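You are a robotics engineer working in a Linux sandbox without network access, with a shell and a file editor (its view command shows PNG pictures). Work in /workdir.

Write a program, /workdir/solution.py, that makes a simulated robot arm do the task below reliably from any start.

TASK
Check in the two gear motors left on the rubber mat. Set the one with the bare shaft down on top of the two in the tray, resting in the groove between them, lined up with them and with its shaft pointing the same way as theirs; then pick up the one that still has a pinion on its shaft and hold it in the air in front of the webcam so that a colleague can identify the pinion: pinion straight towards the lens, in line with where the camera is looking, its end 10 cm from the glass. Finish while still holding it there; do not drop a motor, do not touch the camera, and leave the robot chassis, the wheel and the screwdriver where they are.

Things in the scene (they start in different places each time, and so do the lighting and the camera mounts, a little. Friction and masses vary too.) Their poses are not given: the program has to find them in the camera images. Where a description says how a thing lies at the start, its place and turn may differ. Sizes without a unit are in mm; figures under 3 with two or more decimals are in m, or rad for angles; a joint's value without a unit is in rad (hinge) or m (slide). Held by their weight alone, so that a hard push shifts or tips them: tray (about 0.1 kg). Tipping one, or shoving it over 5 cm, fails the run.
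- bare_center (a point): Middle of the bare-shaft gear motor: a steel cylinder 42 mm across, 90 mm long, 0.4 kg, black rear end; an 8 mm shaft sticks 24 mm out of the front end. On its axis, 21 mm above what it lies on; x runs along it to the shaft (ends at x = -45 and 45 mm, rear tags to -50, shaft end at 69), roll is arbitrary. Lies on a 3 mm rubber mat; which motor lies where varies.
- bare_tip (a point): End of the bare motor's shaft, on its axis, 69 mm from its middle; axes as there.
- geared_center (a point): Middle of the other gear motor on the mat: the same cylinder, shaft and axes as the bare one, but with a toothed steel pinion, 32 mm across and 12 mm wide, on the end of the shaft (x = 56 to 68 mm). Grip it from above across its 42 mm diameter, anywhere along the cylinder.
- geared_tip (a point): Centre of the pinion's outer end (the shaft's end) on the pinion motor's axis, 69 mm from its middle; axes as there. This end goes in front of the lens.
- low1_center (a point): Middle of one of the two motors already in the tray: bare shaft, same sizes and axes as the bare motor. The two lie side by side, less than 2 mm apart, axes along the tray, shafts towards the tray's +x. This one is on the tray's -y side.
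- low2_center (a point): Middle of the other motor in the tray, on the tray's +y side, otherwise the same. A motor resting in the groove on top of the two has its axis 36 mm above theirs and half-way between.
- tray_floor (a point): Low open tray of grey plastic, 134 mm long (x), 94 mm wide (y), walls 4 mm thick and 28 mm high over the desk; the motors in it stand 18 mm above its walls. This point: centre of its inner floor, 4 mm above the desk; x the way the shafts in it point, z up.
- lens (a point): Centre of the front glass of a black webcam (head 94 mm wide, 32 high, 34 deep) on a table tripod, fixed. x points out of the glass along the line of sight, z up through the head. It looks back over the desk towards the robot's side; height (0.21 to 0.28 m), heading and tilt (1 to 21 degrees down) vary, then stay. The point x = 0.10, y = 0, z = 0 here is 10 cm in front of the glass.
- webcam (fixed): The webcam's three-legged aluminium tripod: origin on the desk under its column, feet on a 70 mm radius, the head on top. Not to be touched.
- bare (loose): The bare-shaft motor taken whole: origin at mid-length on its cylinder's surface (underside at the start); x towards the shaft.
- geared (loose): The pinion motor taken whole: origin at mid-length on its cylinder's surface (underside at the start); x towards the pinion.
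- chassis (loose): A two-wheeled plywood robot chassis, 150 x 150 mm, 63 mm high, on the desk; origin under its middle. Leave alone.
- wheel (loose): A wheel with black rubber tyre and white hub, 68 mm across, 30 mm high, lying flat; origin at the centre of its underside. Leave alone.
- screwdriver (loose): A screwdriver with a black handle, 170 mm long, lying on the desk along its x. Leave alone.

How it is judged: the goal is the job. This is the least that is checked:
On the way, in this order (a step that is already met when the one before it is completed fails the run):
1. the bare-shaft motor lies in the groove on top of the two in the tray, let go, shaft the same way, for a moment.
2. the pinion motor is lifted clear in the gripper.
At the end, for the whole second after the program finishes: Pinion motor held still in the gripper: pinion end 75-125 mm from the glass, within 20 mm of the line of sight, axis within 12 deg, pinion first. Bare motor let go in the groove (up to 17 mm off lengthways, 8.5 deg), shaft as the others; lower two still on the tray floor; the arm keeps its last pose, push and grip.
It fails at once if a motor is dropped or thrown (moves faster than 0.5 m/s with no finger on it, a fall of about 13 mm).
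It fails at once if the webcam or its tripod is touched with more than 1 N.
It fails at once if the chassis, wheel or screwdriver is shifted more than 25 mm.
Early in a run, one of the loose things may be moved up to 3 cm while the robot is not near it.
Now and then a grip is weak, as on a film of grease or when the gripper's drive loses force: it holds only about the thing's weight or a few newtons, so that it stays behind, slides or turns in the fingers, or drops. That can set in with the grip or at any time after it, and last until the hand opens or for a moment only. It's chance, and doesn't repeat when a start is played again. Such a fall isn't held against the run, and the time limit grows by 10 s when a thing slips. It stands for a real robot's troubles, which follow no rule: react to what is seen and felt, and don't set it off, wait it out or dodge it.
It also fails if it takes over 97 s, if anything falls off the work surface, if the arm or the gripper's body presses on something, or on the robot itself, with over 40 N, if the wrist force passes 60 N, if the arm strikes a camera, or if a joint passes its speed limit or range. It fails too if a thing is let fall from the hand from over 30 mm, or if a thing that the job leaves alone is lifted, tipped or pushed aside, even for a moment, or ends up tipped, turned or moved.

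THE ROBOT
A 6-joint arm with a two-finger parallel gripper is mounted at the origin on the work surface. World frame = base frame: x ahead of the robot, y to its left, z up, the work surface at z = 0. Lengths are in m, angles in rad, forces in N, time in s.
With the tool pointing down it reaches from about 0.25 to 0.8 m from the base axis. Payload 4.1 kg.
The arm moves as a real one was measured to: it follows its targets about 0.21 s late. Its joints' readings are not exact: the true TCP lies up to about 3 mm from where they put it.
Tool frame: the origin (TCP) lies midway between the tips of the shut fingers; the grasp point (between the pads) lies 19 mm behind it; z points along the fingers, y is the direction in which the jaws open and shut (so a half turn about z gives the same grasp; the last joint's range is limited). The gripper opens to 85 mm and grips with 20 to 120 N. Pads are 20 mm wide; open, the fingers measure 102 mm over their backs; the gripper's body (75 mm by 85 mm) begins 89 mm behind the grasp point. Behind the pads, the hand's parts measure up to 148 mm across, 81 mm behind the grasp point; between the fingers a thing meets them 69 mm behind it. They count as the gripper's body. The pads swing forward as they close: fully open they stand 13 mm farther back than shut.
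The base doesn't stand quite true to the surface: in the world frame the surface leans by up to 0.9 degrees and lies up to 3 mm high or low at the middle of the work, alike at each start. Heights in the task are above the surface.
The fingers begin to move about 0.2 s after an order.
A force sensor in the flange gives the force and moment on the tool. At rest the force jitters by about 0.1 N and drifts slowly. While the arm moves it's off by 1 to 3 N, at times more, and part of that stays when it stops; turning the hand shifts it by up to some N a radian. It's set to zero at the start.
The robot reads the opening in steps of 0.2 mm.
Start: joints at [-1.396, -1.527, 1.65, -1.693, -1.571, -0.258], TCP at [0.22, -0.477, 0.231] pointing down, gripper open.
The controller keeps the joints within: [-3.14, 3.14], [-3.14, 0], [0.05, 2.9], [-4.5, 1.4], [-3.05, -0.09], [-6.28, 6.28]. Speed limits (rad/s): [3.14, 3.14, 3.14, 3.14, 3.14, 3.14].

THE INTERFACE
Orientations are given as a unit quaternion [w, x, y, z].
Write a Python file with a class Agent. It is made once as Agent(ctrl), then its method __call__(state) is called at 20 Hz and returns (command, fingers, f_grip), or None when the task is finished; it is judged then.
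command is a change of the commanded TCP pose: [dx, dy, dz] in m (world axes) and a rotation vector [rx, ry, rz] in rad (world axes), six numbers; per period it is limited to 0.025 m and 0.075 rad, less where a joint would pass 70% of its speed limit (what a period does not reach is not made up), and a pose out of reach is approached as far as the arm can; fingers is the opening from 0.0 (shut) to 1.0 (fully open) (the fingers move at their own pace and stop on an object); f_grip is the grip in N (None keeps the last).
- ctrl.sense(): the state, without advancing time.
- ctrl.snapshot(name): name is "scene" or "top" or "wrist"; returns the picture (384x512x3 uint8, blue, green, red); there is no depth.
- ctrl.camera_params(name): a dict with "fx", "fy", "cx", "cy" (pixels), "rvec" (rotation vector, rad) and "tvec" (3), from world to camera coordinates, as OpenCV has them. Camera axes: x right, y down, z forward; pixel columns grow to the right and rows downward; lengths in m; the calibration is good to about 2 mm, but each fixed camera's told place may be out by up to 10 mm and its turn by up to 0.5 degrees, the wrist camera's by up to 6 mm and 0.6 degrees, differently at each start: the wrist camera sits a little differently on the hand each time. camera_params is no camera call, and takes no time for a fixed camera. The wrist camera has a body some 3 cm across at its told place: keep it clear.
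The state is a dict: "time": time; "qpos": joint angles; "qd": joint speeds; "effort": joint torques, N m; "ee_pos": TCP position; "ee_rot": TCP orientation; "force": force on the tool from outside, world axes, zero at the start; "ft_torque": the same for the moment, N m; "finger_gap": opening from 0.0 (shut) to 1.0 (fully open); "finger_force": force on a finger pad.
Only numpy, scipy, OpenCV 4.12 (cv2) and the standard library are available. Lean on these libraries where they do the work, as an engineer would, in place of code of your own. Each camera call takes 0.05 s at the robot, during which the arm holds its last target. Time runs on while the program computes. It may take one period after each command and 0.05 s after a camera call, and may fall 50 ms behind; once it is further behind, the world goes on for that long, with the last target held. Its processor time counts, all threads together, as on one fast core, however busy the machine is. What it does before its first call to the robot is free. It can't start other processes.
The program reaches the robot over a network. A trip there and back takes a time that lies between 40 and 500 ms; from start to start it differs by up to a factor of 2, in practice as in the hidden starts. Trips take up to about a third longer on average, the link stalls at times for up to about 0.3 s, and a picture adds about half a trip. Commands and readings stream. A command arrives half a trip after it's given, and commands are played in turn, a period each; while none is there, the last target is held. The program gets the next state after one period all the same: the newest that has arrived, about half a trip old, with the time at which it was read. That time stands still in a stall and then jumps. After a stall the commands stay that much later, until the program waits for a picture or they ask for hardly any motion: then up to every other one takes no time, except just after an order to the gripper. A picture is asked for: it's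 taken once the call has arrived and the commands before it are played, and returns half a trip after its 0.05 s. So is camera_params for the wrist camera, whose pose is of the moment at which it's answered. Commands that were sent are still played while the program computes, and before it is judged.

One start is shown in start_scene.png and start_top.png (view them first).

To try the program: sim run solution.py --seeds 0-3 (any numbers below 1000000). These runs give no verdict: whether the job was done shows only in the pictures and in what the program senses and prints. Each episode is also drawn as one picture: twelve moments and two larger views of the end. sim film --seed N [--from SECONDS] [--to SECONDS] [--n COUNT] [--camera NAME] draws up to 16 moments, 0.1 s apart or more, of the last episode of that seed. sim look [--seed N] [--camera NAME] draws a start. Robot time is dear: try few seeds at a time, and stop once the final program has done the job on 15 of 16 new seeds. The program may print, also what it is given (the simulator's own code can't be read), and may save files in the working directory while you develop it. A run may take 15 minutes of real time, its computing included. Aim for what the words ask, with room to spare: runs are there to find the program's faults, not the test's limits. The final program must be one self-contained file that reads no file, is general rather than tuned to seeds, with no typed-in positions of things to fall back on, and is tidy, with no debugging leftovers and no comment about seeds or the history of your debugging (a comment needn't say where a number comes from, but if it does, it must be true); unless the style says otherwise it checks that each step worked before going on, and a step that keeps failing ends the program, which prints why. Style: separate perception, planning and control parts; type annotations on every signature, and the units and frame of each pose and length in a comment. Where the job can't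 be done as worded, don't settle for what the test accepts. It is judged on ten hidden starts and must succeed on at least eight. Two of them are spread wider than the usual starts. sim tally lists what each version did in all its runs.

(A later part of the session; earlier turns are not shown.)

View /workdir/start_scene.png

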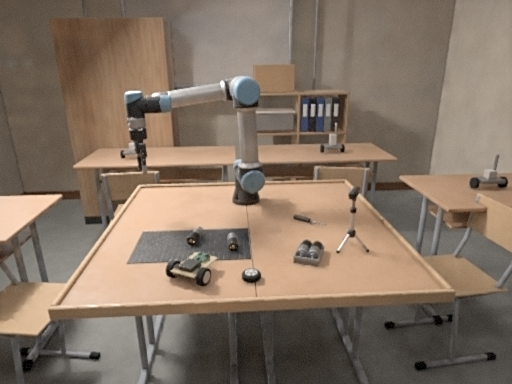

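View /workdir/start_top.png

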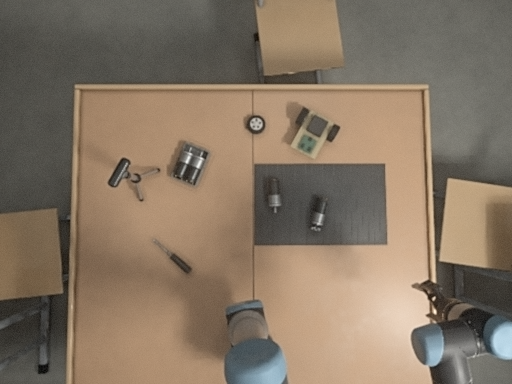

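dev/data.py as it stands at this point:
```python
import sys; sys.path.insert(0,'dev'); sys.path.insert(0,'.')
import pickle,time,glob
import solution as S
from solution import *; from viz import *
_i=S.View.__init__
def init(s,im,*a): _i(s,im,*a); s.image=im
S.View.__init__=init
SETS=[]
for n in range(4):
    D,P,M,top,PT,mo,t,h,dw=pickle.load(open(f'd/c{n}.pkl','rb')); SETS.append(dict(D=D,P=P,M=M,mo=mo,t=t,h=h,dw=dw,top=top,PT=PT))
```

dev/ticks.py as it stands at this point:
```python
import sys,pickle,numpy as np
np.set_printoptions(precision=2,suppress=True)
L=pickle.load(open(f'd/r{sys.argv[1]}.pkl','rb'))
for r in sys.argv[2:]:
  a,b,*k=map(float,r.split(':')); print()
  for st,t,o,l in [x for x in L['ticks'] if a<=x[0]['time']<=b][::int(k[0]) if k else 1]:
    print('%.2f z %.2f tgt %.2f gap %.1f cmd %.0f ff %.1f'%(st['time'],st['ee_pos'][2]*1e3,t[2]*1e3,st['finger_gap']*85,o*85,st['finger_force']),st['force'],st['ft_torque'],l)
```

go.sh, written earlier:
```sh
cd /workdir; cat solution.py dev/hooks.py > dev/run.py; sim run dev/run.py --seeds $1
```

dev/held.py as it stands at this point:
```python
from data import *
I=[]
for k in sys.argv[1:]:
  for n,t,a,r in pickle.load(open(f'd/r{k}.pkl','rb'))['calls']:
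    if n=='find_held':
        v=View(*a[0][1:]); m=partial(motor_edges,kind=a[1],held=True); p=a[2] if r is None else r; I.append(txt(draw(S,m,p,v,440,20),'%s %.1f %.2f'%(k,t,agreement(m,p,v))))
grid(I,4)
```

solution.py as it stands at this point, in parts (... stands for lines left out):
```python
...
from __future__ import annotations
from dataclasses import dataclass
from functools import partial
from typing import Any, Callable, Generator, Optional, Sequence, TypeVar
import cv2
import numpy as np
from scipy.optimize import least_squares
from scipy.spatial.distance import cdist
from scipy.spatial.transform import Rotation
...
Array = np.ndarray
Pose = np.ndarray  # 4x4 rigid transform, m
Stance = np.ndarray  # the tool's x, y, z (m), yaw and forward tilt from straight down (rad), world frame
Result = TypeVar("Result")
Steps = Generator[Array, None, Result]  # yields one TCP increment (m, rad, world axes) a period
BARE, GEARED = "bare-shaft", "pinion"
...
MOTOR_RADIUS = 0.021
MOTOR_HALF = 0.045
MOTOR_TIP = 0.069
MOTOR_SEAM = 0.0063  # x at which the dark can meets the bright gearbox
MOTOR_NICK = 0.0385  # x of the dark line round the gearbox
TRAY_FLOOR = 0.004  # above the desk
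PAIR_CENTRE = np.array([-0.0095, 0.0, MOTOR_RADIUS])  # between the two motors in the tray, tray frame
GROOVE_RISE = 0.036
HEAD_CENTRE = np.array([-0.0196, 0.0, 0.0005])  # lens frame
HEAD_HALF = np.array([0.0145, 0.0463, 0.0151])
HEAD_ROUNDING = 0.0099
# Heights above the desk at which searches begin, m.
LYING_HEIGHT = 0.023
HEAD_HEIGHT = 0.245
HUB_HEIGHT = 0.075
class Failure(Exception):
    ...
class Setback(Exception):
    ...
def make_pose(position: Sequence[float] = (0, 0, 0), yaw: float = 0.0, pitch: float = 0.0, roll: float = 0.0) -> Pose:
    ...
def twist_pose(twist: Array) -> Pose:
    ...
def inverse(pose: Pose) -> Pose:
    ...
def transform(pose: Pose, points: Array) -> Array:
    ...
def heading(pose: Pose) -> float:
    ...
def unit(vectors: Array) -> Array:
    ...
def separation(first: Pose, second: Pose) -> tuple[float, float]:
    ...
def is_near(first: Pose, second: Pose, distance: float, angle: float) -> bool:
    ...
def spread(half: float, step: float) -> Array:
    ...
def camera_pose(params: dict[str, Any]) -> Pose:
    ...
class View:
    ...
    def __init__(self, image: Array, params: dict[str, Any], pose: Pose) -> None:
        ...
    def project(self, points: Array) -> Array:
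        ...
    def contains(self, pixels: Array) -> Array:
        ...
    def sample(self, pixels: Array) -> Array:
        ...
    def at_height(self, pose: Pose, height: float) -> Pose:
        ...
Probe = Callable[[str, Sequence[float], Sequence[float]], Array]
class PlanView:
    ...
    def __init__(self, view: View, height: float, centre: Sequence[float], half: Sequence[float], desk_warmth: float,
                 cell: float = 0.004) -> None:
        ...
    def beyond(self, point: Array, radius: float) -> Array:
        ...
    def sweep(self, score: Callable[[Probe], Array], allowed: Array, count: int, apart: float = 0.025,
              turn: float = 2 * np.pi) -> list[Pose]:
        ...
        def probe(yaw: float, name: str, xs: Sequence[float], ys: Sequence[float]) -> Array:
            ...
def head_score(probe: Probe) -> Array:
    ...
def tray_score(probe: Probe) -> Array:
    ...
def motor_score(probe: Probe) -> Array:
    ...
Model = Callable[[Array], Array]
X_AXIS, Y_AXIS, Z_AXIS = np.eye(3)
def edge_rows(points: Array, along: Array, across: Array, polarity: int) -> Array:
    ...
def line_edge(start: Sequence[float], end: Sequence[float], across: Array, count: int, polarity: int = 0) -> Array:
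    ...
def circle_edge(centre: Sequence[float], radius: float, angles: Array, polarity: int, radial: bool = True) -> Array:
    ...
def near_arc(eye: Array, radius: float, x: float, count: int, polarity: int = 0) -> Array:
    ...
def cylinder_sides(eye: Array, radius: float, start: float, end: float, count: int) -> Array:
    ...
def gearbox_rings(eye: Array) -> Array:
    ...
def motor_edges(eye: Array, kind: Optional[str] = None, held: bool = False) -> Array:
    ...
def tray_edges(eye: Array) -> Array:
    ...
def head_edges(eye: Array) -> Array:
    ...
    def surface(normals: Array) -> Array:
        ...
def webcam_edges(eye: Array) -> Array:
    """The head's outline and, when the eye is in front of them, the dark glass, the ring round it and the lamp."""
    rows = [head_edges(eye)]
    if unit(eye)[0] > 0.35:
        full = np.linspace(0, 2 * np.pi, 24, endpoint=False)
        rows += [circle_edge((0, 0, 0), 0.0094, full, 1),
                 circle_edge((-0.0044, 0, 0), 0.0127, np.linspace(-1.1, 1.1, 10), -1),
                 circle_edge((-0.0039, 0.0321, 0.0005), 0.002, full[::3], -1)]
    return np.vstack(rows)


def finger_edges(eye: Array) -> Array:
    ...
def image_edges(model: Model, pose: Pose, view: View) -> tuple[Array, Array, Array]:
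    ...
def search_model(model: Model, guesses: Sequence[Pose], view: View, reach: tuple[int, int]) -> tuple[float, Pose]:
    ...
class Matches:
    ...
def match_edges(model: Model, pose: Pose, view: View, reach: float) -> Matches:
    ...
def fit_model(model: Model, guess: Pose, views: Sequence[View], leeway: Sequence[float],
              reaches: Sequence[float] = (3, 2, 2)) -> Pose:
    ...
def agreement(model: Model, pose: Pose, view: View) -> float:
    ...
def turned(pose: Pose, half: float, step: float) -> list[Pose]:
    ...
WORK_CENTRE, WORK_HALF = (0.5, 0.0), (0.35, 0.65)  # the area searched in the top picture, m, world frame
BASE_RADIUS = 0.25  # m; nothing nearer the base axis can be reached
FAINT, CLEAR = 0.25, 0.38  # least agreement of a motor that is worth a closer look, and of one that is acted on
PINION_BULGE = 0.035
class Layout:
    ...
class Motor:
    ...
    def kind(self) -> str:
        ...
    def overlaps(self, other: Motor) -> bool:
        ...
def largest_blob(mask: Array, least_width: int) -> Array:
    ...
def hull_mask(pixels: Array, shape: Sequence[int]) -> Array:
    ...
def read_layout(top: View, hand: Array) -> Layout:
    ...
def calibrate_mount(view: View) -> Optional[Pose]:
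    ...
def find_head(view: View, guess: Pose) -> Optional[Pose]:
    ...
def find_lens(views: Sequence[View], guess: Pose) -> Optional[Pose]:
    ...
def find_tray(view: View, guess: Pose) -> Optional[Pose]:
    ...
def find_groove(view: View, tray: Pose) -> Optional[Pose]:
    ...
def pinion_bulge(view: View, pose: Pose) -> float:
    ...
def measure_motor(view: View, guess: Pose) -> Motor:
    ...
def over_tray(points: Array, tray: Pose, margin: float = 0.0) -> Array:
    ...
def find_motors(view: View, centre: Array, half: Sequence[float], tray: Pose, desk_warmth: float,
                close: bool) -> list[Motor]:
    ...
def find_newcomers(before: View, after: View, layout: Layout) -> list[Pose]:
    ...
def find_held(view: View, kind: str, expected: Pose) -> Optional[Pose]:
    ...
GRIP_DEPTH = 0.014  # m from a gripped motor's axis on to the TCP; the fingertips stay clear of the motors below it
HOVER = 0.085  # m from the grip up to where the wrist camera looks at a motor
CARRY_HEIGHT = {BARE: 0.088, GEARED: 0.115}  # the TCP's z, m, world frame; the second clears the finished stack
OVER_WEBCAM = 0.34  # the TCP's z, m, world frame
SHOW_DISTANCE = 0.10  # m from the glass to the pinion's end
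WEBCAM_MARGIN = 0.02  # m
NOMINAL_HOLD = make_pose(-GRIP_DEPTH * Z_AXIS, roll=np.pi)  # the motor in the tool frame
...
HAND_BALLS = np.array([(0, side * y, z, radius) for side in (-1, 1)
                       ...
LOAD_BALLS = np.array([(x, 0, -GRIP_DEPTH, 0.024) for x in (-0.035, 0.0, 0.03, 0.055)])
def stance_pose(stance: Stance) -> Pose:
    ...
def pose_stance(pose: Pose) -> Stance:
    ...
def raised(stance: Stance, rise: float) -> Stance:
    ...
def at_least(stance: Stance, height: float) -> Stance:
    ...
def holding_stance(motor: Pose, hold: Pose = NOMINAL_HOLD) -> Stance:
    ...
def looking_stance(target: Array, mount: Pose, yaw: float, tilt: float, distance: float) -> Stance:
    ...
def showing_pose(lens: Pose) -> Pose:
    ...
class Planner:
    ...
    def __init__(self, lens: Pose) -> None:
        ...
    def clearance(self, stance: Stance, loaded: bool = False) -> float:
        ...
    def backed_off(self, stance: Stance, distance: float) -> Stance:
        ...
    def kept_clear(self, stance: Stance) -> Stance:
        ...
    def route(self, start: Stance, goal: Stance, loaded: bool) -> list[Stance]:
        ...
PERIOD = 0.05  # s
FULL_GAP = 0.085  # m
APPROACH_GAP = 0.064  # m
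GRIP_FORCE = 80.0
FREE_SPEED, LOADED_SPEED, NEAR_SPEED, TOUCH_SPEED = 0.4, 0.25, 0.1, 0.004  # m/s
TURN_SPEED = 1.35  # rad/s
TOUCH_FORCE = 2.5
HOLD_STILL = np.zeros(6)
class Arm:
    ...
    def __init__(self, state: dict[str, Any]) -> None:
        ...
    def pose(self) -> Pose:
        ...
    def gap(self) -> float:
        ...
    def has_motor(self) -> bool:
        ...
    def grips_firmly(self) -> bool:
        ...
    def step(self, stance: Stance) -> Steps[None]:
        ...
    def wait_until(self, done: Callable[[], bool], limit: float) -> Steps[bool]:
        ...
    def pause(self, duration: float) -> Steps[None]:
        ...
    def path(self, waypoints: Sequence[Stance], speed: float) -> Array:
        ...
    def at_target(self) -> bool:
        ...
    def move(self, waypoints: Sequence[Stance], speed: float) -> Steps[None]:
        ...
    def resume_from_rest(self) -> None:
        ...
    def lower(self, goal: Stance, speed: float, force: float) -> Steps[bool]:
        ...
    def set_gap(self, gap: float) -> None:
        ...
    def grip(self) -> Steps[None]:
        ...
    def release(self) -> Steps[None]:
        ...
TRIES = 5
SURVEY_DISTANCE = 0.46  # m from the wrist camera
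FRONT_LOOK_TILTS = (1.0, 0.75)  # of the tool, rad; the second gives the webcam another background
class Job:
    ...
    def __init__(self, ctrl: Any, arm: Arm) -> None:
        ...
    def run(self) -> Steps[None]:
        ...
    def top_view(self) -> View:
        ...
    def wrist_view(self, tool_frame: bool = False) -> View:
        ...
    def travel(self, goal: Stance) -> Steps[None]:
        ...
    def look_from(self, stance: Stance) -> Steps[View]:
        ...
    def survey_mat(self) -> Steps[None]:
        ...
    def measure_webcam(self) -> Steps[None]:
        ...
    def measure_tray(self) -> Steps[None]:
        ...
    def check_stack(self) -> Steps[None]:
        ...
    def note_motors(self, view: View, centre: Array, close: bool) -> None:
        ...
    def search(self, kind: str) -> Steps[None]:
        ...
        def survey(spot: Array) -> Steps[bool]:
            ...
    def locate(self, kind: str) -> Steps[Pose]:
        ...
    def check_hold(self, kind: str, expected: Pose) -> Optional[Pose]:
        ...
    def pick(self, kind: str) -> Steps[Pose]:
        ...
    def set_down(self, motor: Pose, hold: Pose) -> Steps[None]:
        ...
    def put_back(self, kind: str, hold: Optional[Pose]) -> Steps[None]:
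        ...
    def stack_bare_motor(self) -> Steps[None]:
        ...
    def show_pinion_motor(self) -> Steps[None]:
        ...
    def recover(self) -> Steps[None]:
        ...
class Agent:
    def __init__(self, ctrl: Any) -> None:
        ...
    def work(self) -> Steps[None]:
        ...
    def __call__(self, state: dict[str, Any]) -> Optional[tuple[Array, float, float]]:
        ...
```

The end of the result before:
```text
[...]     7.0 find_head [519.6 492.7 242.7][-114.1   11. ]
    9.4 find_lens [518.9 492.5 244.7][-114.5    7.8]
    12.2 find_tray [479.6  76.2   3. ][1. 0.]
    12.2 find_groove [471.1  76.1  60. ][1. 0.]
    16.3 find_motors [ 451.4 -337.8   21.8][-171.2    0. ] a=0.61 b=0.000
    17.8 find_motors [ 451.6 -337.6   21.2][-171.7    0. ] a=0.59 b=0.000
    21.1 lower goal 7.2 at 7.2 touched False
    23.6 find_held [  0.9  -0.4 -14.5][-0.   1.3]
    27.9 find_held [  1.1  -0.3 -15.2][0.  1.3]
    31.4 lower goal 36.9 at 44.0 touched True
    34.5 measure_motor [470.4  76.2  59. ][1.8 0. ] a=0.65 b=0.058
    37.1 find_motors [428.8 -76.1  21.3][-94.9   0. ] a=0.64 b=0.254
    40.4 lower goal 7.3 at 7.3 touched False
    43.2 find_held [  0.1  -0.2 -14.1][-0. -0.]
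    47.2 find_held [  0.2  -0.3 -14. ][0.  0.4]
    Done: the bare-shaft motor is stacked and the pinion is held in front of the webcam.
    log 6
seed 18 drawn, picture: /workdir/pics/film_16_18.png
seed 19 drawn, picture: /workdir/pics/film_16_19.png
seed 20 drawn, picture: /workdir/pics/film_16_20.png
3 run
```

```bash
cd /workdir; cat > dev/side.py <<'E'

import pickle
def _run(self):
    yield from self.survey_mat()
    yield from self.measure_webcam()
    L=self.lens; out=[]; h=heading(L)
    print(L[:3,3],Rotation.from_matrix(L[:3,:3]).as_euler('ZYX',degrees=True))
    yield from self.travel(at_least(self.arm.target,.33))
    for yaw,tilt,d in ((h+np.pi/2,1.1,.2),(h+np.pi/2,1.5,.19),(h+np.pi/2+.35,1.5,.19)):
        st=looking_stance(L[:3,3],self.mount,yaw,tilt,d); print(st,self.planner.clearance(st))
        yield from self.travel(st)
        im=self.ctrl.snapshot('wrist'); self.arm.state=self.ctrl.sense(); out.append((im,self.optics,self.arm.pose@self.mount))
        pickle.dump((L,out),open('/workdir/d/side.pkl','wb'))
Job.run=_run
E
cat solution.py dev/side.py > dev/p3.py; sim run dev/p3.py --seeds 3
cat > dev/t12.py <<'E'
from data import *
L,out=pickle.load(open('d/side.pkl','rb')); I=[]
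for o in out:
    v=View(*o)
    def m(eye): return np.vstack([head_edges(eye),circle_edge((0,0,0),.0122,np.linspace(0,6.2,30),0)])
    for dp in (0,5):
        p=L@make_pose(HEAD_CENTRE)@make_pose(pitch=np.radians(dp))@make_pose(-HEAD_CENTRE); p=search_model(head_edges,[p],v,(8,8))[1]
        f=match_edges(m,p,v,3); im=draw(S,m,p,v,620,14,False)
        c=(f.pixels.min(0)+f.pixels.max(0))/2; r=np.ptp(f.pixels,axis=0).max()/2+14
        for q in f.pixels: cv2.circle(im,tuple(np.round((q-c)*310/r+310).astype(int).tolist()),2,(0,255,0),-1)
        I.append(txt(im,'+%d'%dp))
grid(I[::2]+I[1::2],len(out))
E
python3 dev/t12.py
```

View /workdir/m.png

```text
seed 3: ran (21.34 s, 0.4 s of it while the program computed)
  peaks (forces smoothed over 0.04 s; joint_speed as a share of its limit): {'wrist_N': 1.65, 'joint_speed': 0.62}
  printed:
    [0.619206   0.40638942 0.24226527] [-108.62241625    7.93007495    0.18835541]
    [ 0.57061739  0.40608546  0.18057265 -0.32502248  1.1       ] 0.026319604222184413
    [ 0.60625085  0.39406891  0.16658926 -0.32502248  1.5       ] -0.004202372595304624
    [0.61126096 0.39037357 0.16658926 0.02497752 1.5       ] 0.002330834319693855
    Done: the bare-shaft motor is stacked and the pinion is held in front of the webcam.
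seed 3 drawn, picture: /workdir/pics/film_17_3.png
1 run
```

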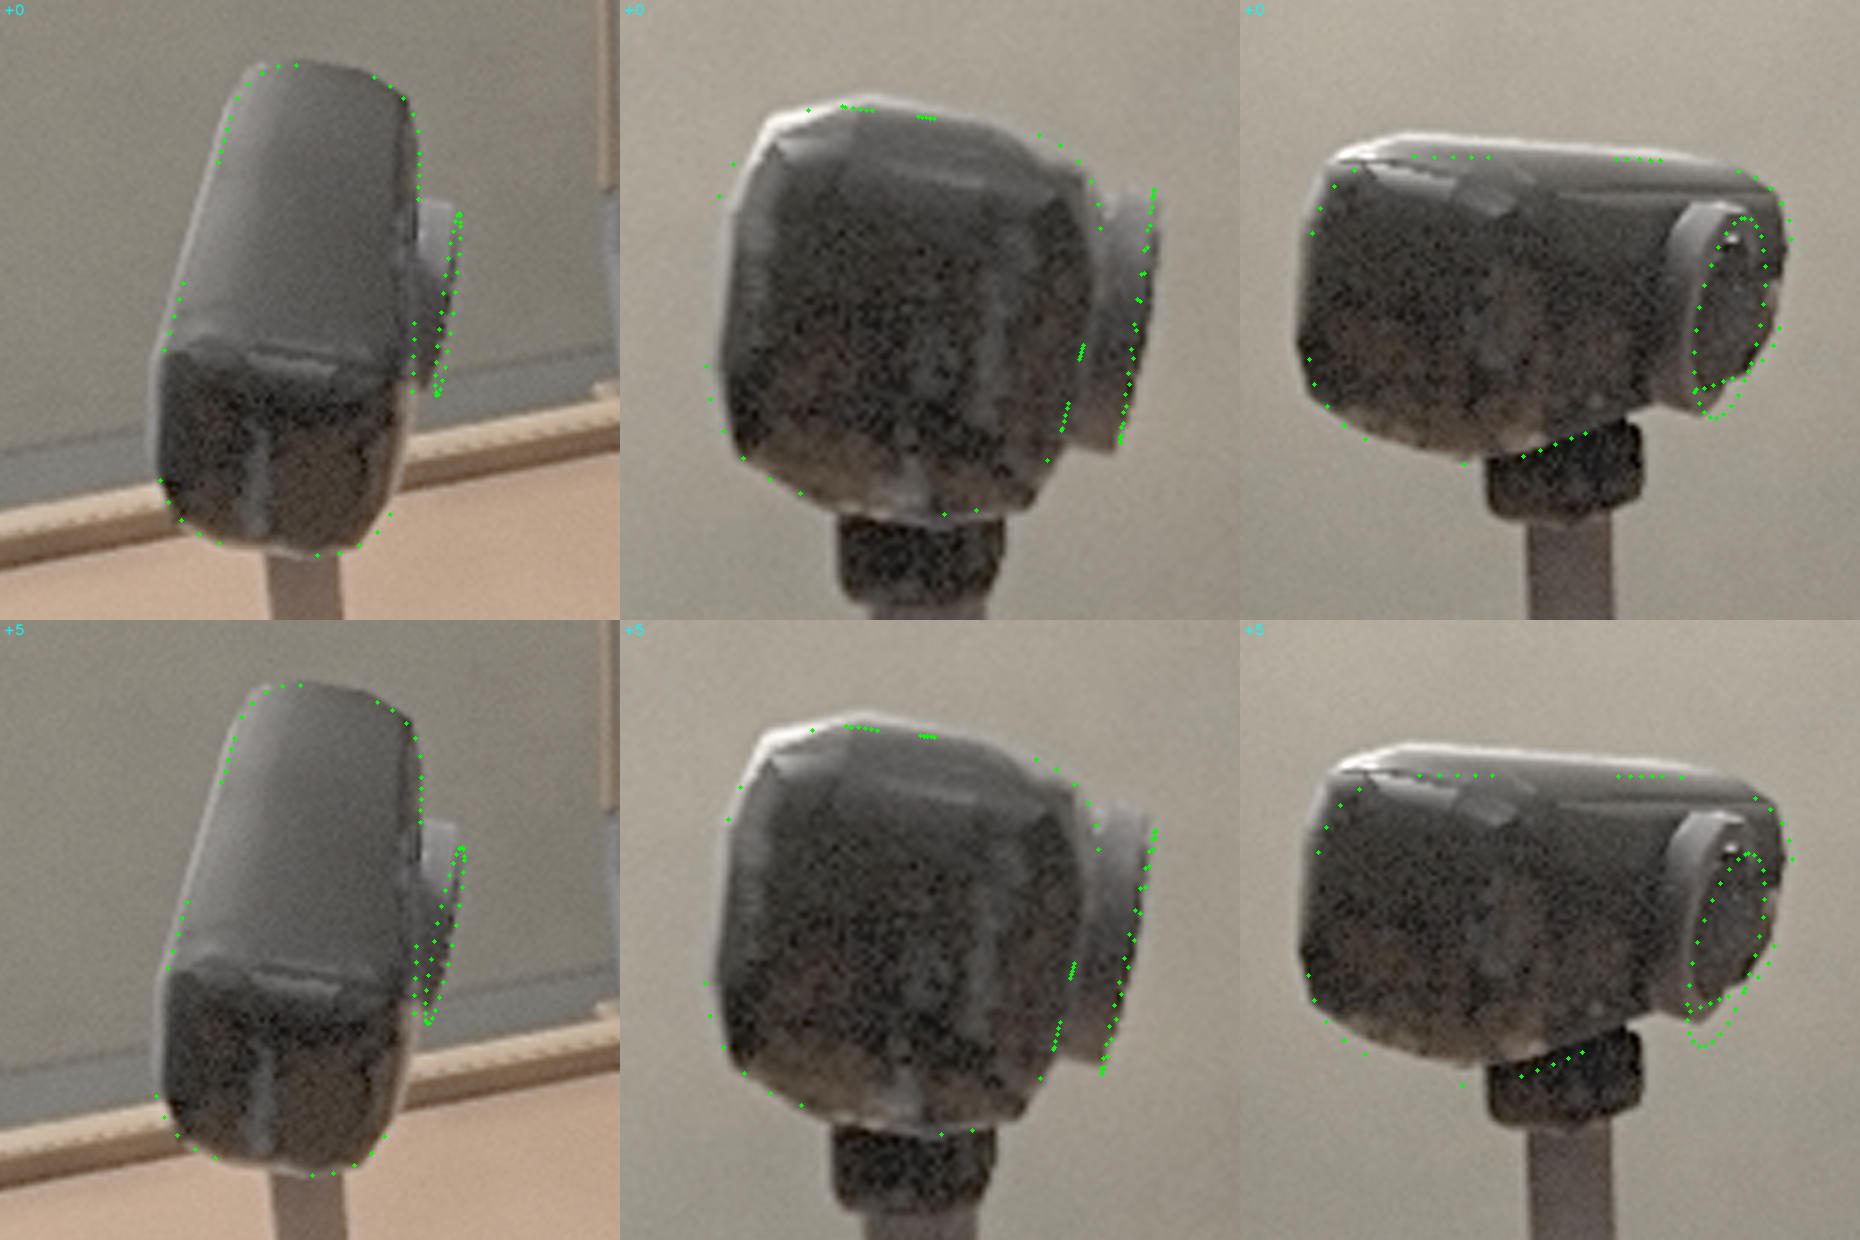

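```bash
cd /workdir; sed -i 's/HEAD_CENTRE = np.array(\[-0.0196, 0.0, 0.0005\])/HEAD_CENTRE = np.array([-0.0196, 0.0, 0.0])/; s/(-0.0039, 0.0321, 0.0005)/(-0.0039, 0.0321, 0)/' solution.py
cat > dev/t13.py <<'E'
from data import *
L,out=pickle.load(open('d/side.pkl','rb')); v=View(*out[1])
m=lambda eye:line_edge((0,0,-.009),(0,0,.009),X_AXIS,20,1)
p=search_model(m,[L],v,(5,0))[1]; p=fit_model(m,p,[v],(.003,0,0,0,.2,0)); print('edge-on tilt',Rotation.from_matrix(p[:3,:3]).as_euler('ZYX',degrees=True))
for k in range(2,9):
  for n,t,a,r in pickle.load(open(f'd/r{k}.pkl','rb'))['calls']:
    if n=='find_lens':
        vs=[View(*x[1:]) for x in a[0]]; p=find_lens(vs,a[1]); print(k,*[Rotation.from_matrix(q[:3,:3]).as_euler('ZYX',degrees=True)[1].round(1) for q in(r,p)],[round(agreement(webcam_edges,p,v),2) for v in vs])
E
python3 dev/t13.py; bash dev/go.sh 30-37 | grep -v -e calibrate -e read_layout -e find_head -e find_groove -e drawn
```

```text
edge-on tilt [-108.6117   11.1398    0.1901]
2 8.7 9.7 [0.84, 0.75]
3 7.9 9.0 [0.87, 0.67]
4 7.0 8.2 [0.88, 0.71]
5 3.4 4.5 [0.84, 0.78]
6 7.8 8.9 [0.82, 0.75]
7 8.8 10.1 [0.86, 0.76]
8 5.8 6.9 [0.87, 0.8]
seed 30: ran (51.08 s, 1.68 s of it while the program computed)
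  peaks (forces smoothed over 0.04 s; joint_speed as a share of its limit): {'wrist_N': 20.17, 'joint_speed': 0.48}
  printed:
    3.6 find_motors [ 559.7 -232.1   21.2][-9.6  0. ] a=0.58 b=0.009 | [ 435.3 -126.6   22.4][43.9  0. ] a=0.47 b=0.255
    9.2 find_lens [614.7 286.2 216.1][-122.3   17.1]
    11.8 find_tray [508.4 110.3   2.9][4. 0.]
    14.3 find_motors [ 558.7 -233.    20.8][-9.7  0. ] a=0.69 b=0.000
    17.8 lower goal 6.8 at 6.8 touched False
    18.8 s: the fingers did not get a firm grip
    21.8 find_motors [ 558.9 -232.6   21.2][-9.9  0. ] a=0.67 b=0.000
    25.2 lower goal 7.2 at 7.2 touched False
    27.8 find_held [ -0.7  -0.3 -12.7][-0.   0.1]
    30.7 find_held [ -1.3  -0.3 -12. ][-0.1 -0.7]
    34.8 lower goal 39.9 at 44.7 touched True
    37.9 measure_motor [501.  110.4  58.5][3.2 0. ] a=0.62 b=0.000
    40.2 find_motors [ 439.1 -133.2   21.3][44.2  0. ] a=0.57 b=0.553
    43.5 lower goal 7.3 at 7.3 touched False
    46.4 find_held [  0.1  -0.2 -14.1][0.1 0. ]
    49.1 find_held [  0.1  -0.3 -14.2][ 0.1 -0.1]
    Done: the bare-shaft motor is stacked and the pinion is held in front of the webcam.
    log 12
seed 31: ran (46.58 s, 1.58 s of it while the program computed)
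  peaks (forces smoothed over 0.04 s; joint_speed as a share of its limit): {'wrist_N': 18.15, 'joint_speed': 0.5}
  printed:
    3.5 find_motors [ 443.2 -359.1   22.3][80.7  0. ] a=0.52 b=0.705 | [ 440.  -177.4   21.4][-124.5    0. ] a=0.49 b=0.000
    9.2 find_lens [673.1 313.  261.5][-115.9   10.2]
    11.9 find_tray [634.8  89.6   1.8][-1.4  0. ]
    15.3 find_motors [ 439.9 -174.8   21.2][-124.4    0. ] a=0.66 b=0.000
    18.9 lower goal 7.2 at 7.2 touched False
    21.6 find_held [  0.2   0.  -13.9][-0.   1.1]
    25.0 find_held [  0.2  -0.  -14.1][-0.1  1.1]
    28.5 lower goal 36.7 at 43.5 touched True
    31.7 measure_motor [626.4  90.2  55.7][-1.  0.] a=0.59 b=0.138
    34.7 find_motors [ 444.  -356.2   21.9][81.  0.] a=0.64 b=0.538
    38.1 lower goal 7.9 at 7.9 touched False
    41.0 find_held [  0.7  -0.1 -13.5][-0.  -0.4]
    44.6 find_held [  1.1  -0.  -14.1][0. 0.]
    Done: the bare-shaft motor is stacked and the pinion is held in front of the webcam.
    log 11
seed 32: ran (50.85 s, 1.94 s of it while the program computed)
  peaks (forces smoothed over 0.04 s; joint_speed as a share of its limit): {'wrist_N': 26.36, 'joint_speed': 0.41}
  printed:
    4.0 find_motors [ 511.5 -207.5   21.7][5.6 0. ] a=0.54 b=0.000 | [ 465.6 -253.6   21.3][-11.6   0. ] a=0.52 b=0.444
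    10.2 find_lens [586.8 295.4 264.2][-111.5    1.6]
    13.1 find_tray [518.4 110.8   2.5][-8.5  0. ]
    15.9 find_motors [ 511.8 -206.7   22.1][5.2 0. ] a=0.63 b=0.008
    19.6 lower goal 8.1 at 8.1 touched False
    22.4 find_held [ -0.6   1.9 -11.8][ 0.1 -0.2]
    25.3 find_held [ -0.7   1.3 -11. ][0.3 0.1]
    29.6 lower goal 40.5 at 46.1 touched True
    33.2 measure_motor [510.3 111.5  58. ][-7.6  0. ] a=0.56 b=0.092
    35.8 find_motors [ 452.4 -271.8   21.7][-27.6   0. ] a=0.58 b=0.496
    37.9 find_motors [ 452.7 -271.6   21.5][-27.9   0. ] a=0.57 b=0.429
    41.9 lower goal 7.5 at 7.5 touched False
    44.9 find_held [  0.3  -0.5 -14.2][-0.  -0.1]
    48.7 find_held [  0.6  -0.3 -14.3][-0.1  0.2]
    Done: the bare-shaft motor is stacked and the pinion is held in front of the webcam.
    log 10
seed 33: ran (45.73 s, 1.42 s of it while the program computed)
  peaks (forces smoothed over 0.04 s; joint_speed as a share of its limit): {'wrist_N': 16.14, 'joint_speed': 0.42}
  printed:
    3.4 find_motors [ 576.6 -358.    21.5][-116.2    0. ] a=0.53 b=0.200 | [505.7 -74.2  21.4][-123.    0.] a=0.46 b=0.002
    9.1 find_lens [634.7 358.2 235.1][-107.5    4.4]
    11.7 find_tray [595.2 113.9   2.5][-11.7   0. ]
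    14.8 find_motors [504.9 -75.6  21. ][-123.4    0. ] a=0.60 b=0.000
    18.0 lower goal 7.0 at 7.0 touched False
    20.5 find_held [ -0.2   0.  -13.6][-0.   1.3]
    23.4 find_held [  0.2   0.  -14.3][-0.   1.6]
    26.9 lower goal 37.2 at 43.7 touched True
    30.0 measure_motor [585.4 116.2  57.1][-12.   0.] a=0.69 b=0.024
    33.1 find_motors [ 575.8 -358.1   20.5][-116.8    0. ] a=0.58 b=0.441
    36.4 lower goal 6.5 at 6.5 touched False
    39.2 find_held [  0.4  -0.  -14.8][0.1 2.3]
    43.8 find_held [ -0.5   0.1 -13.8][0.2 1.1]
    Done: the bare-shaft motor is stacked and the pinion is held in front of the webcam.
    log 9
seed 34: ran (63.9 s, 1.69 s of it while the program computed)
  peaks (forces smoothed over 0.04 s; joint_speed as a share of its limit): {'wrist_N': 17.03, 'joint_speed': 0.59}
  printed:
    3.8 find_motors [ 497.3 -404.5   22.9][-158.7    0. ] a=0.52 b=0.168 | [ 516.7 -218.1   20.5][-138.8    0. ] a=0.50 b=0.001
    10.2 find_lens [637.5 343.  252.3][-126.7    0.6]
    13.0 find_tray [466.4 165.5   3. ][6.9 0. ]
    17.4 find_motors [ 516.4 -216.3   20.1][-138.6    0. ] a=0.57 b=0.001
    21.3 lower goal 6.1 at 6.1 touched False
    24.2 find_held [ -0.1  -0.3 -13.5][0.  1.2]
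    28.3 find_held [  0.6  -0.4 -14.8][-0.1  1.6]
    32.3 lower goal 37.3 at 44.2 touched True
    35.9 measure_motor [457.  164.9  58.2][6.3 0. ] a=0.59 b=0.013
    40.5 find_motors 
    45.1 find_motors [ 496.2 -403.9   21.4][-159.4    0. ] a=0.52 b=0.443
    49.8 find_motors [ 496.1 -401.8   21.2][-159.6    0. ] a=0.59 b=0.533
    53.6 lower goal 7.2 at 7.2 touched False
    56.8 find_held [  0.3  -0.6 -13.8][-0.   1.2]
    61.7 find_held [  0.3  -0.4 -13.9][-0.1  1.2]
    Done: the bare-shaft motor is stacked and the pinion is held in front of the webcam.
    log 15
seed 35: ran (46.57 s, 1.53 s of it while the program computed)
  peaks (forces smoothed over 0.04 s; joint_speed as a share of its limit): {'wrist_N': 18.22, 'joint_speed': 0.42}
  printed:
    3.3 find_motors [ 410.8 -412.2   23. ][71.4  0. ] a=0.50 b=0.691 | [ 457.4 -153.2   21.6][-12.7   0. ] a=0.45 b=0.000
    9.1 find_lens [599.1 367.  222.7][-109.8   18. ]
    11.6 find_tray [554.8 164.1   2.3][20.6  0. ]
    14.2 find_motors [ 458.1 -154.4   21.5][-12.6   0. ] a=0.70 b=0.000
    17.6 lower goal 7.5 at 7.5 touched False
    20.2 find_held [ -0.1  -0.2 -13. ][ 0.  -0.4]
    23.0 find_held [  0.4  -0.2 -13.9][-0.  -0.1]
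    26.6 lower goal 37.4 at 43.8 touched True
    29.7 measure_motor [545.7 160.7  56.5][20.6  0. ] a=0.64 b=0.014
    32.8 find_motors [ 391.2 -391.    23.2][70.  0.] a=0.63 b=0.325
    34.4 find_motors [ 393.8 -391.8   23. ][73.6  0. ] a=0.47 b=0.427
    37.8 lower goal 9.0 at 9.0 touched False
    40.6 find_held [  1.4   0.7 -14.1][0.2 0.2]
    44.6 find_held [  1.6   0.8 -13.6][0.3 0.9]
    Done: the bare-shaft motor is stacked and the pinion is held in front of the webcam.
    log 13
seed 36: ran (52.83 s, 1.3 s of it while the program computed)
  peaks (forces smoothed over 0.04 s; joint_speed as a share of its limit): {'wrist_N': 21.95, 'joint_speed': 0.47}
  printed:
    3.8 find_motors [ 439.1 -281.7   22.2][-75.   0.] a=0.50 b=0.000 | [506.4 -89.6  22. ][152.3   0. ] a=0.43 b=0.180 | [ 389.  -240.9   23.3][89.2  0. ] a=0.32 b=0.016
    10.1 find_lens [548.7 284.4 228.4][-118.9    6.8]
    13.1 find_tray [500.1 120.7   3.3][-4.5  0. ]
    16.5 find_motors [ 438.2 -282.    21.1][-76.   0.] a=0.68 b=0.001
    20.4 lower goal 7.1 at 7.1 touched False
    23.2 find_held [ -0.5  -0.3 -14.3][-0.1  1.1]
    26.9 find_held [ -0.   -0.6 -15.1][-0.1  1.2]
    31.1 lower goal 37.2 at 43.5 touched True
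    34.7 measure_motor [490.8 121.9  58.3][-5.2  0. ] a=0.55 b=0.033
    38.6 find_motors [487.3 -70.7  21.1][153.1   0. ] a=0.68 b=0.255
    40.5 find_motors [487.8 -70.4  20.5][153.1   0. ] a=0.67 b=0.407
    44.3 lower goal 6.5 at 6.5 touched False
    47.4 find_held [  0.3  -0.5 -14.3][0.  1.3]
    50.6 find_held [  0.6  -0.7 -14.9][0.  1.9]
    Done: the bare-shaft motor is stacked and the pinion is held in front of the webcam.
    log 14
seed 37: ran (52.48 s, 1.72 s of it while the program computed)
  peaks (forces smoothed over 0.04 s; joint_speed as a share of its limit): {'wrist_N': 18.27, 'joint_speed': 0.49}
  printed:
    3.8 find_motors [ 431.7 -200.3   21. ][-84.9   0. ] a=0.51 b=0.299 | [ 442.5 -379.4   22.7][-175.3    0. ] a=0.43 b=0.000
    9.9 find_lens [688.  283.9 214. ][-112.1    6.4]
    12.6 find_tray [586.5 112.2   2. ][9.3 0. ]
    16.9 find_motors [ 440.  -377.1   21. ][-176.    0.] a=0.67 b=0.001
    20.5 lower goal 7.0 at 7.0 touched False
    23.2 find_held [  1.   -0.3 -16. ][0.  2.8]
    27.8 find_held [  0.9  -0.2 -16.1][-0.   2.6]
    31.4 lower goal 35.0 at 43.0 touched True
    34.8 measure_motor [575.1 110.7  57.4][8.6 0. ] a=0.61 b=0.012
    37.9 find_motors [ 417.2 -209.3   21.4][-84.7   0. ] a=0.68 b=0.355
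    39.7 find_motors [ 417.2 -209.2   21.4][-84.4   0. ] a=0.67 b=0.402
    43.4 lower goal 7.4 at 7.4 touched False
    46.3 find_held [ -0.3  -0.1 -14.4][-0.1  1.5]
    50.4 find_held [ -0.7  -0.  -13.7][-0.   0.6]
    Done: the bare-shaft motor is stacked and the pinion is held in front of the webcam.
    log 16
8 run
```

```bash
cd /workdir; python3 dev/ticks.py 12 18.1:19.6; python3 dev/ticks.py 10 18.4:22:2; cat > dev/show.py <<'E'
from data import *
I=[]
for x in sys.argv[1:]:
  k,*T=x.split(':')
  for n,t,a,r in pickle.load(open(f'd/r{k}.pkl','rb'))['calls']:
    if any(abs(t-float(u))<.11 for u in T) and a and isinstance(a[0],tuple):
        v=View(*a[0][1:]); im=v.image.copy()
        for m in (r if n=='find_motors' else [r] if n=='measure_motor' else []):
            for q in image_edges(motor_edges,m[1],v)[1]: im[int(np.clip(round(q[1]),0,383)),int(np.clip(round(q[0]),0,511))]=(0,255,0)
        I.append(txt(im,f'{k} {t:.1f} {n}'))
grid(I,3)
E
python3 dev/show.py 10:15.9:22.4:35.8 15:3.8:40.5:49.8 13:32.8:34.4:40.6
```

View /workdir/m.png

```text

18.12 z 6.91 tgt 6.84 gap 64.0 cmd 0 ff 0.0 [-1.02 -0.96 -0.06] [ 0.01 -0.01  0.02] False
18.12 z 6.91 tgt 6.84 gap 64.0 cmd 0 ff 0.0 [-1.02 -0.96 -0.06] [ 0.01 -0.01  0.02] False
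18.12 z 6.91 tgt 6.84 gap 64.0 cmd 0 ff 0.0 [-1.02 -0.96 -0.06] [ 0.01 -0.01  0.02] False
18.12 z 6.91 tgt 6.84 gap 64.0 cmd 0 ff 0.0 [-1.02 -0.96 -0.06] [ 0.01 -0.01  0.02] False
18.32 z 6.83 tgt 6.84 gap 64.0 cmd 0 ff 0.0 [-0.89 -1.17  0.02] [ 0.01 -0.02  0.02] False
18.38 z 6.85 tgt 6.84 gap 58.1 cmd 0 ff 0.0 [-1.12 -1.14 -0.17] [ 0.01 -0.03  0.02] False
18.43 z 6.83 tgt 6.84 gap 50.6 cmd 0 ff 0.0 [-1.05 -1.25  0.09] [ 0.01 -0.01  0.02] False
18.48 z 6.83 tgt 6.84 gap 43.2 cmd 0 ff 0.0 [-0.53 -1.27 -0.13] [ 0.01 -0.02  0.03] False
18.52 z 7.46 tgt 6.84 gap 36.9 cmd 0 ff 75.7 [-6.03  0.92 21.19] [0.93 1.52 0.03] False
18.57 z 7.69 tgt 6.84 gap 36.7 cmd 0 ff 81.1 [-2.14 -1.24 10.47] [0.19 0.41 0.02] False
18.63 z 7.71 tgt 6.84 gap 36.7 cmd 0 ff 81.1 [-2.15 -1.07 10.36] [0.21 0.4  0.02] False
18.68 z 7.68 tgt 6.84 gap 36.7 cmd 0 ff 81.1 [-2.09 -1.13 10.37] [0.21 0.4  0.02] False
18.72 z 7.60 tgt 6.84 gap 36.7 cmd 0 ff 81.2 [-0.89 -1.21  8.36] [-0.02  0.03  0.04] False
18.77 z 7.28 tgt 6.84 gap 40.6 cmd 64 ff 17.1 [-0.95 -1.73 -2.48] [0.02 0.02 0.02] False
18.82 z 7.06 tgt 6.84 gap 40.6 cmd 64 ff 17.5 [-1.29 -1.25  1.63] [-0.01  0.    0.03] False
18.88 z 7.03 tgt 6.84 gap 40.6 cmd 64 ff 17.5 [-1.   -1.53  1.7 ] [0.   0.03 0.02] False
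18.93 z 7.00 tgt 6.84 gap 40.6 cmd 64 ff 17.5 [-1.17 -1.67  1.71] [0.01 0.02 0.02] False
18.98 z 7.00 tgt 6.84 gap 40.6 cmd 64 ff 17.5 [-1.38 -1.38  1.7 ] [0.   0.03 0.02] False
19.03 z 7.03 tgt 6.84 gap 40.6 cmd 64 ff 17.5 [-0.93 -1.23  1.84] [0.01 0.03 0.02] False
19.07 z 7.01 tgt 6.84 gap 40.6 cmd 64 ff 17.5 [-1.19 -1.25  1.93] [0.01 0.03 0.02] False
19.12 z 7.04 tgt 6.84 gap 40.6 cmd 64 ff 17.5 [-0.96 -1.5   1.45] [0.01 0.03 0.02] False
19.18 z 7.02 tgt 6.84 gap 40.6 cmd 64 ff 17.5 [-1.05 -1.69  1.9 ] [0.   0.02 0.03] False
19.23 z 7.03 tgt 6.84 gap 40.6 cmd 64 ff 17.5 [-0.8  -1.21  1.65] [0.01 0.03 0.02] False
19.27 z 7.04 tgt 6.84 gap 40.6 cmd 64 ff 17.5 [-0.91 -1.53  1.56] [0.01 0.02 0.02] False
19.32 z 6.92 tgt 6.84 gap 44.1 cmd 64 ff 0.0 [-0.59 -1.36 -0.25] [ 0.02 -0.    0.02] False
19.38 z 6.86 tgt 6.84 gap 51.4 cmd 64 ff 0.0 [-0.86 -1.69  0.12] [ 0.02 -0.02  0.03] False
19.43 z 6.83 tgt 7.20 gap 58.9 cmd 64 ff 0.0 [-1.08 -1.44 -0.14] [ 0.02 -0.01  0.03] False
19.48 z 6.84 tgt 8.79 gap 63.7 cmd 64 ff 0.0 [-0.69 -1.31  0.4 ] [ 0.01 -0.02  0.03] False
19.52 z 6.82 tgt 12.48 gap 64.0 cmd 64 ff 0.0 [-0.77 -1.4  -0.03] [ 0.01 -0.01  0.02] False
19.57 z 6.85 tgt 18.62 gap 64.0 cmd 64 ff 0.0 [-0.63 -1.15 -0.06] [ 0.01 -0.01  0.03] False

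18.41 z 48.07 tgt 33.07 gap 64.0 cmd 64 ff 0.0 [1.78 0.6  0.01] [-0.   -0.01  0.03] False
18.52 z 48.06 tgt 28.07 gap 64.0 cmd 64 ff 0.0 [1.87 0.53 0.15] [-0.01 -0.01  0.03] False
18.62 z 47.73 tgt 23.07 gap 64.0 cmd 64 ff 0.0 [2.01 1.01 0.61] [-0.01 -0.01  0.03] False
18.73 z 46.14 tgt 18.07 gap 64.0 cmd 64 ff 0.0 [2.18 0.28 0.77] [-0.01 -0.    0.02] False
18.82 z 43.33 tgt 13.16 gap 64.0 cmd 64 ff 0.0 [ 1.33 -0.24  1.08] [-0.01 -0.02  0.01] False
18.93 z 39.25 tgt 9.50 gap 64.0 cmd 64 ff 0.0 [ 1.4   0.23 -0.4 ] [-0.01 -0.    0.03] False
19.02 z 34.62 tgt 8.16 gap 64.0 cmd 64 ff 0.0 [ 1.27  0.96 -0.54] [-0.01  0.01  0.03] False
19.12 z 29.77 tgt 8.07 gap 64.0 cmd 64 ff 0.1 [1.41 0.89 0.34] [-0.01  0.01  0.03] False
19.23 z 24.61 tgt 8.07 gap 64.0 cmd 64 ff 0.5 [1.92 1.59 1.9 ] [ 0.03 -0.09  0.04] False
19.32 z 20.01 tgt 8.07 gap 64.0 cmd 64 ff 0.6 [1.5  1.24 2.  ] [ 0.11 -0.17  0.05] False
19.43 z 15.33 tgt 8.07 gap 64.0 cmd 64 ff 0.0 [2.15 1.61 0.5 ] [ 0.06 -0.03  0.04] False
19.53 z 11.38 tgt 8.07 gap 64.0 cmd 64 ff 0.0 [ 1.32 -0.25 -0.55] [-0.    0.01  0.01] False
19.63 z 9.47 tgt 8.07 gap 64.0 cmd 0 ff 0.0 [ 1.7   0.19 -0.2 ] [-0.01 -0.01  0.02] False
19.73 z 8.65 tgt 8.07 gap 64.0 cmd 0 ff 0.0 [ 1.29 -0.33  0.03] [-0.01 -0.   -0.  ] False
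19.82 z 8.31 tgt 8.07 gap 64.0 cmd 0 ff 0.0 [ 0.82 -0.06  0.58] [-0.01 -0.01  0.01] False
19.93 z 8.16 tgt 8.07 gap 64.0 cmd 0 ff 0.0 [1.08 0.07 0.65] [-0.01 -0.01  0.01] False
20.02 z 8.10 tgt 8.07 gap 64.0 cmd 0 ff 0.0 [ 1.04  0.32 -0.01] [-0.01 -0.01  0.02] False
20.12 z 8.08 tgt 8.07 gap 64.0 cmd 0 ff 0.0 [1.5  0.14 0.45] [-0.01 -0.01  0.02] False
20.22 z 8.08 tgt 8.07 gap 63.5 cmd 0 ff 0.0 [0.97 0.37 0.23] [-0.02 -0.01  0.02] False
20.33 z 8.05 tgt 8.07 gap 46.9 cmd 0 ff 2.2 [2.06 5.09 4.24] [ 1.55 -0.26 -0.04] False
20.43 z 9.01 tgt 8.07 gap 36.7 cmd 0 ff 80.0 [-0.48  1.25 12.3 ] [0.37 0.43 0.01] False
20.52 z 8.98 tgt 8.07 gap 36.7 cmd 0 ff 80.0 [-0.45  1.43 13.02] [0.35 0.39 0.02] False
20.62 z 8.97 tgt 8.07 gap 36.7 cmd 0 ff 80.0 [-0.66  1.08 13.08] [0.35 0.39 0.01] False
20.73 z 9.00 tgt 9.06 gap 36.7 cmd 0 ff 80.0 [-0.13  1.09 12.86] [0.34 0.39 0.02] True
20.82 z 8.98 tgt 14.05 gap 36.7 cmd 0 ff 80.0 [-0.46  1.46 12.98] [0.36 0.39 0.02] True
20.92 z 8.99 tgt 23.06 gap 36.7 cmd 0 ff 80.0 [-0.32  1.25 13.05] [0.35 0.39 0.02] True
21.02 z 8.98 tgt 33.05 gap 36.7 cmd 0 ff 80.0 [-0.2   0.98 12.97] [0.35 0.39 0.02] True
21.12 z 9.00 tgt 43.04 gap 36.7 cmd 0 ff 80.0 [-0.51  1.11 12.96] [0.34 0.38 0.02] True
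21.23 z 9.09 tgt 53.03 gap 36.7 cmd 0 ff 79.3 [ 3.44 -0.68  4.04] [-0.26 -0.61  0.02] True
21.32 z 9.55 tgt 63.02 gap 36.5 cmd 0 ff 80.2 [ 1.04  0.31 -5.9 ] [0.02 0.07 0.02] True
21.43 z 13.76 tgt 73.01 gap 36.5 cmd 0 ff 80.3 [ 1.89  0.5  -6.2 ] [-0.01  0.03  0.03] True
21.52 z 20.96 tgt 82.01 gap 36.5 cmd 0 ff 80.3 [ 1.99  0.22 -5.88] [-0.01  0.02  0.02] True
21.63 z 30.52 tgt 87.01 gap 36.5 cmd 0 ff 80.3 [ 2.34  0.85 -4.55] [-0.01  0.01  0.02] True
21.73 z 40.11 tgt 88.00 gap 36.5 cmd 0 ff 80.3 [ 1.6  -0.62 -5.11] [-0.02  0.02  0.01] True
21.82 z 48.28 tgt 88.00 gap 36.5 cmd 0 ff 80.3 [ 0.22 -0.07 -4.66] [-0.01  0.02  0.02] True
21.93 z 58.99 tgt 88.00 gap 36.5 cmd 0 ff 80.3 [ 2.09  0.92 -4.6 ] [-0.02  0.03  0.02] True
```

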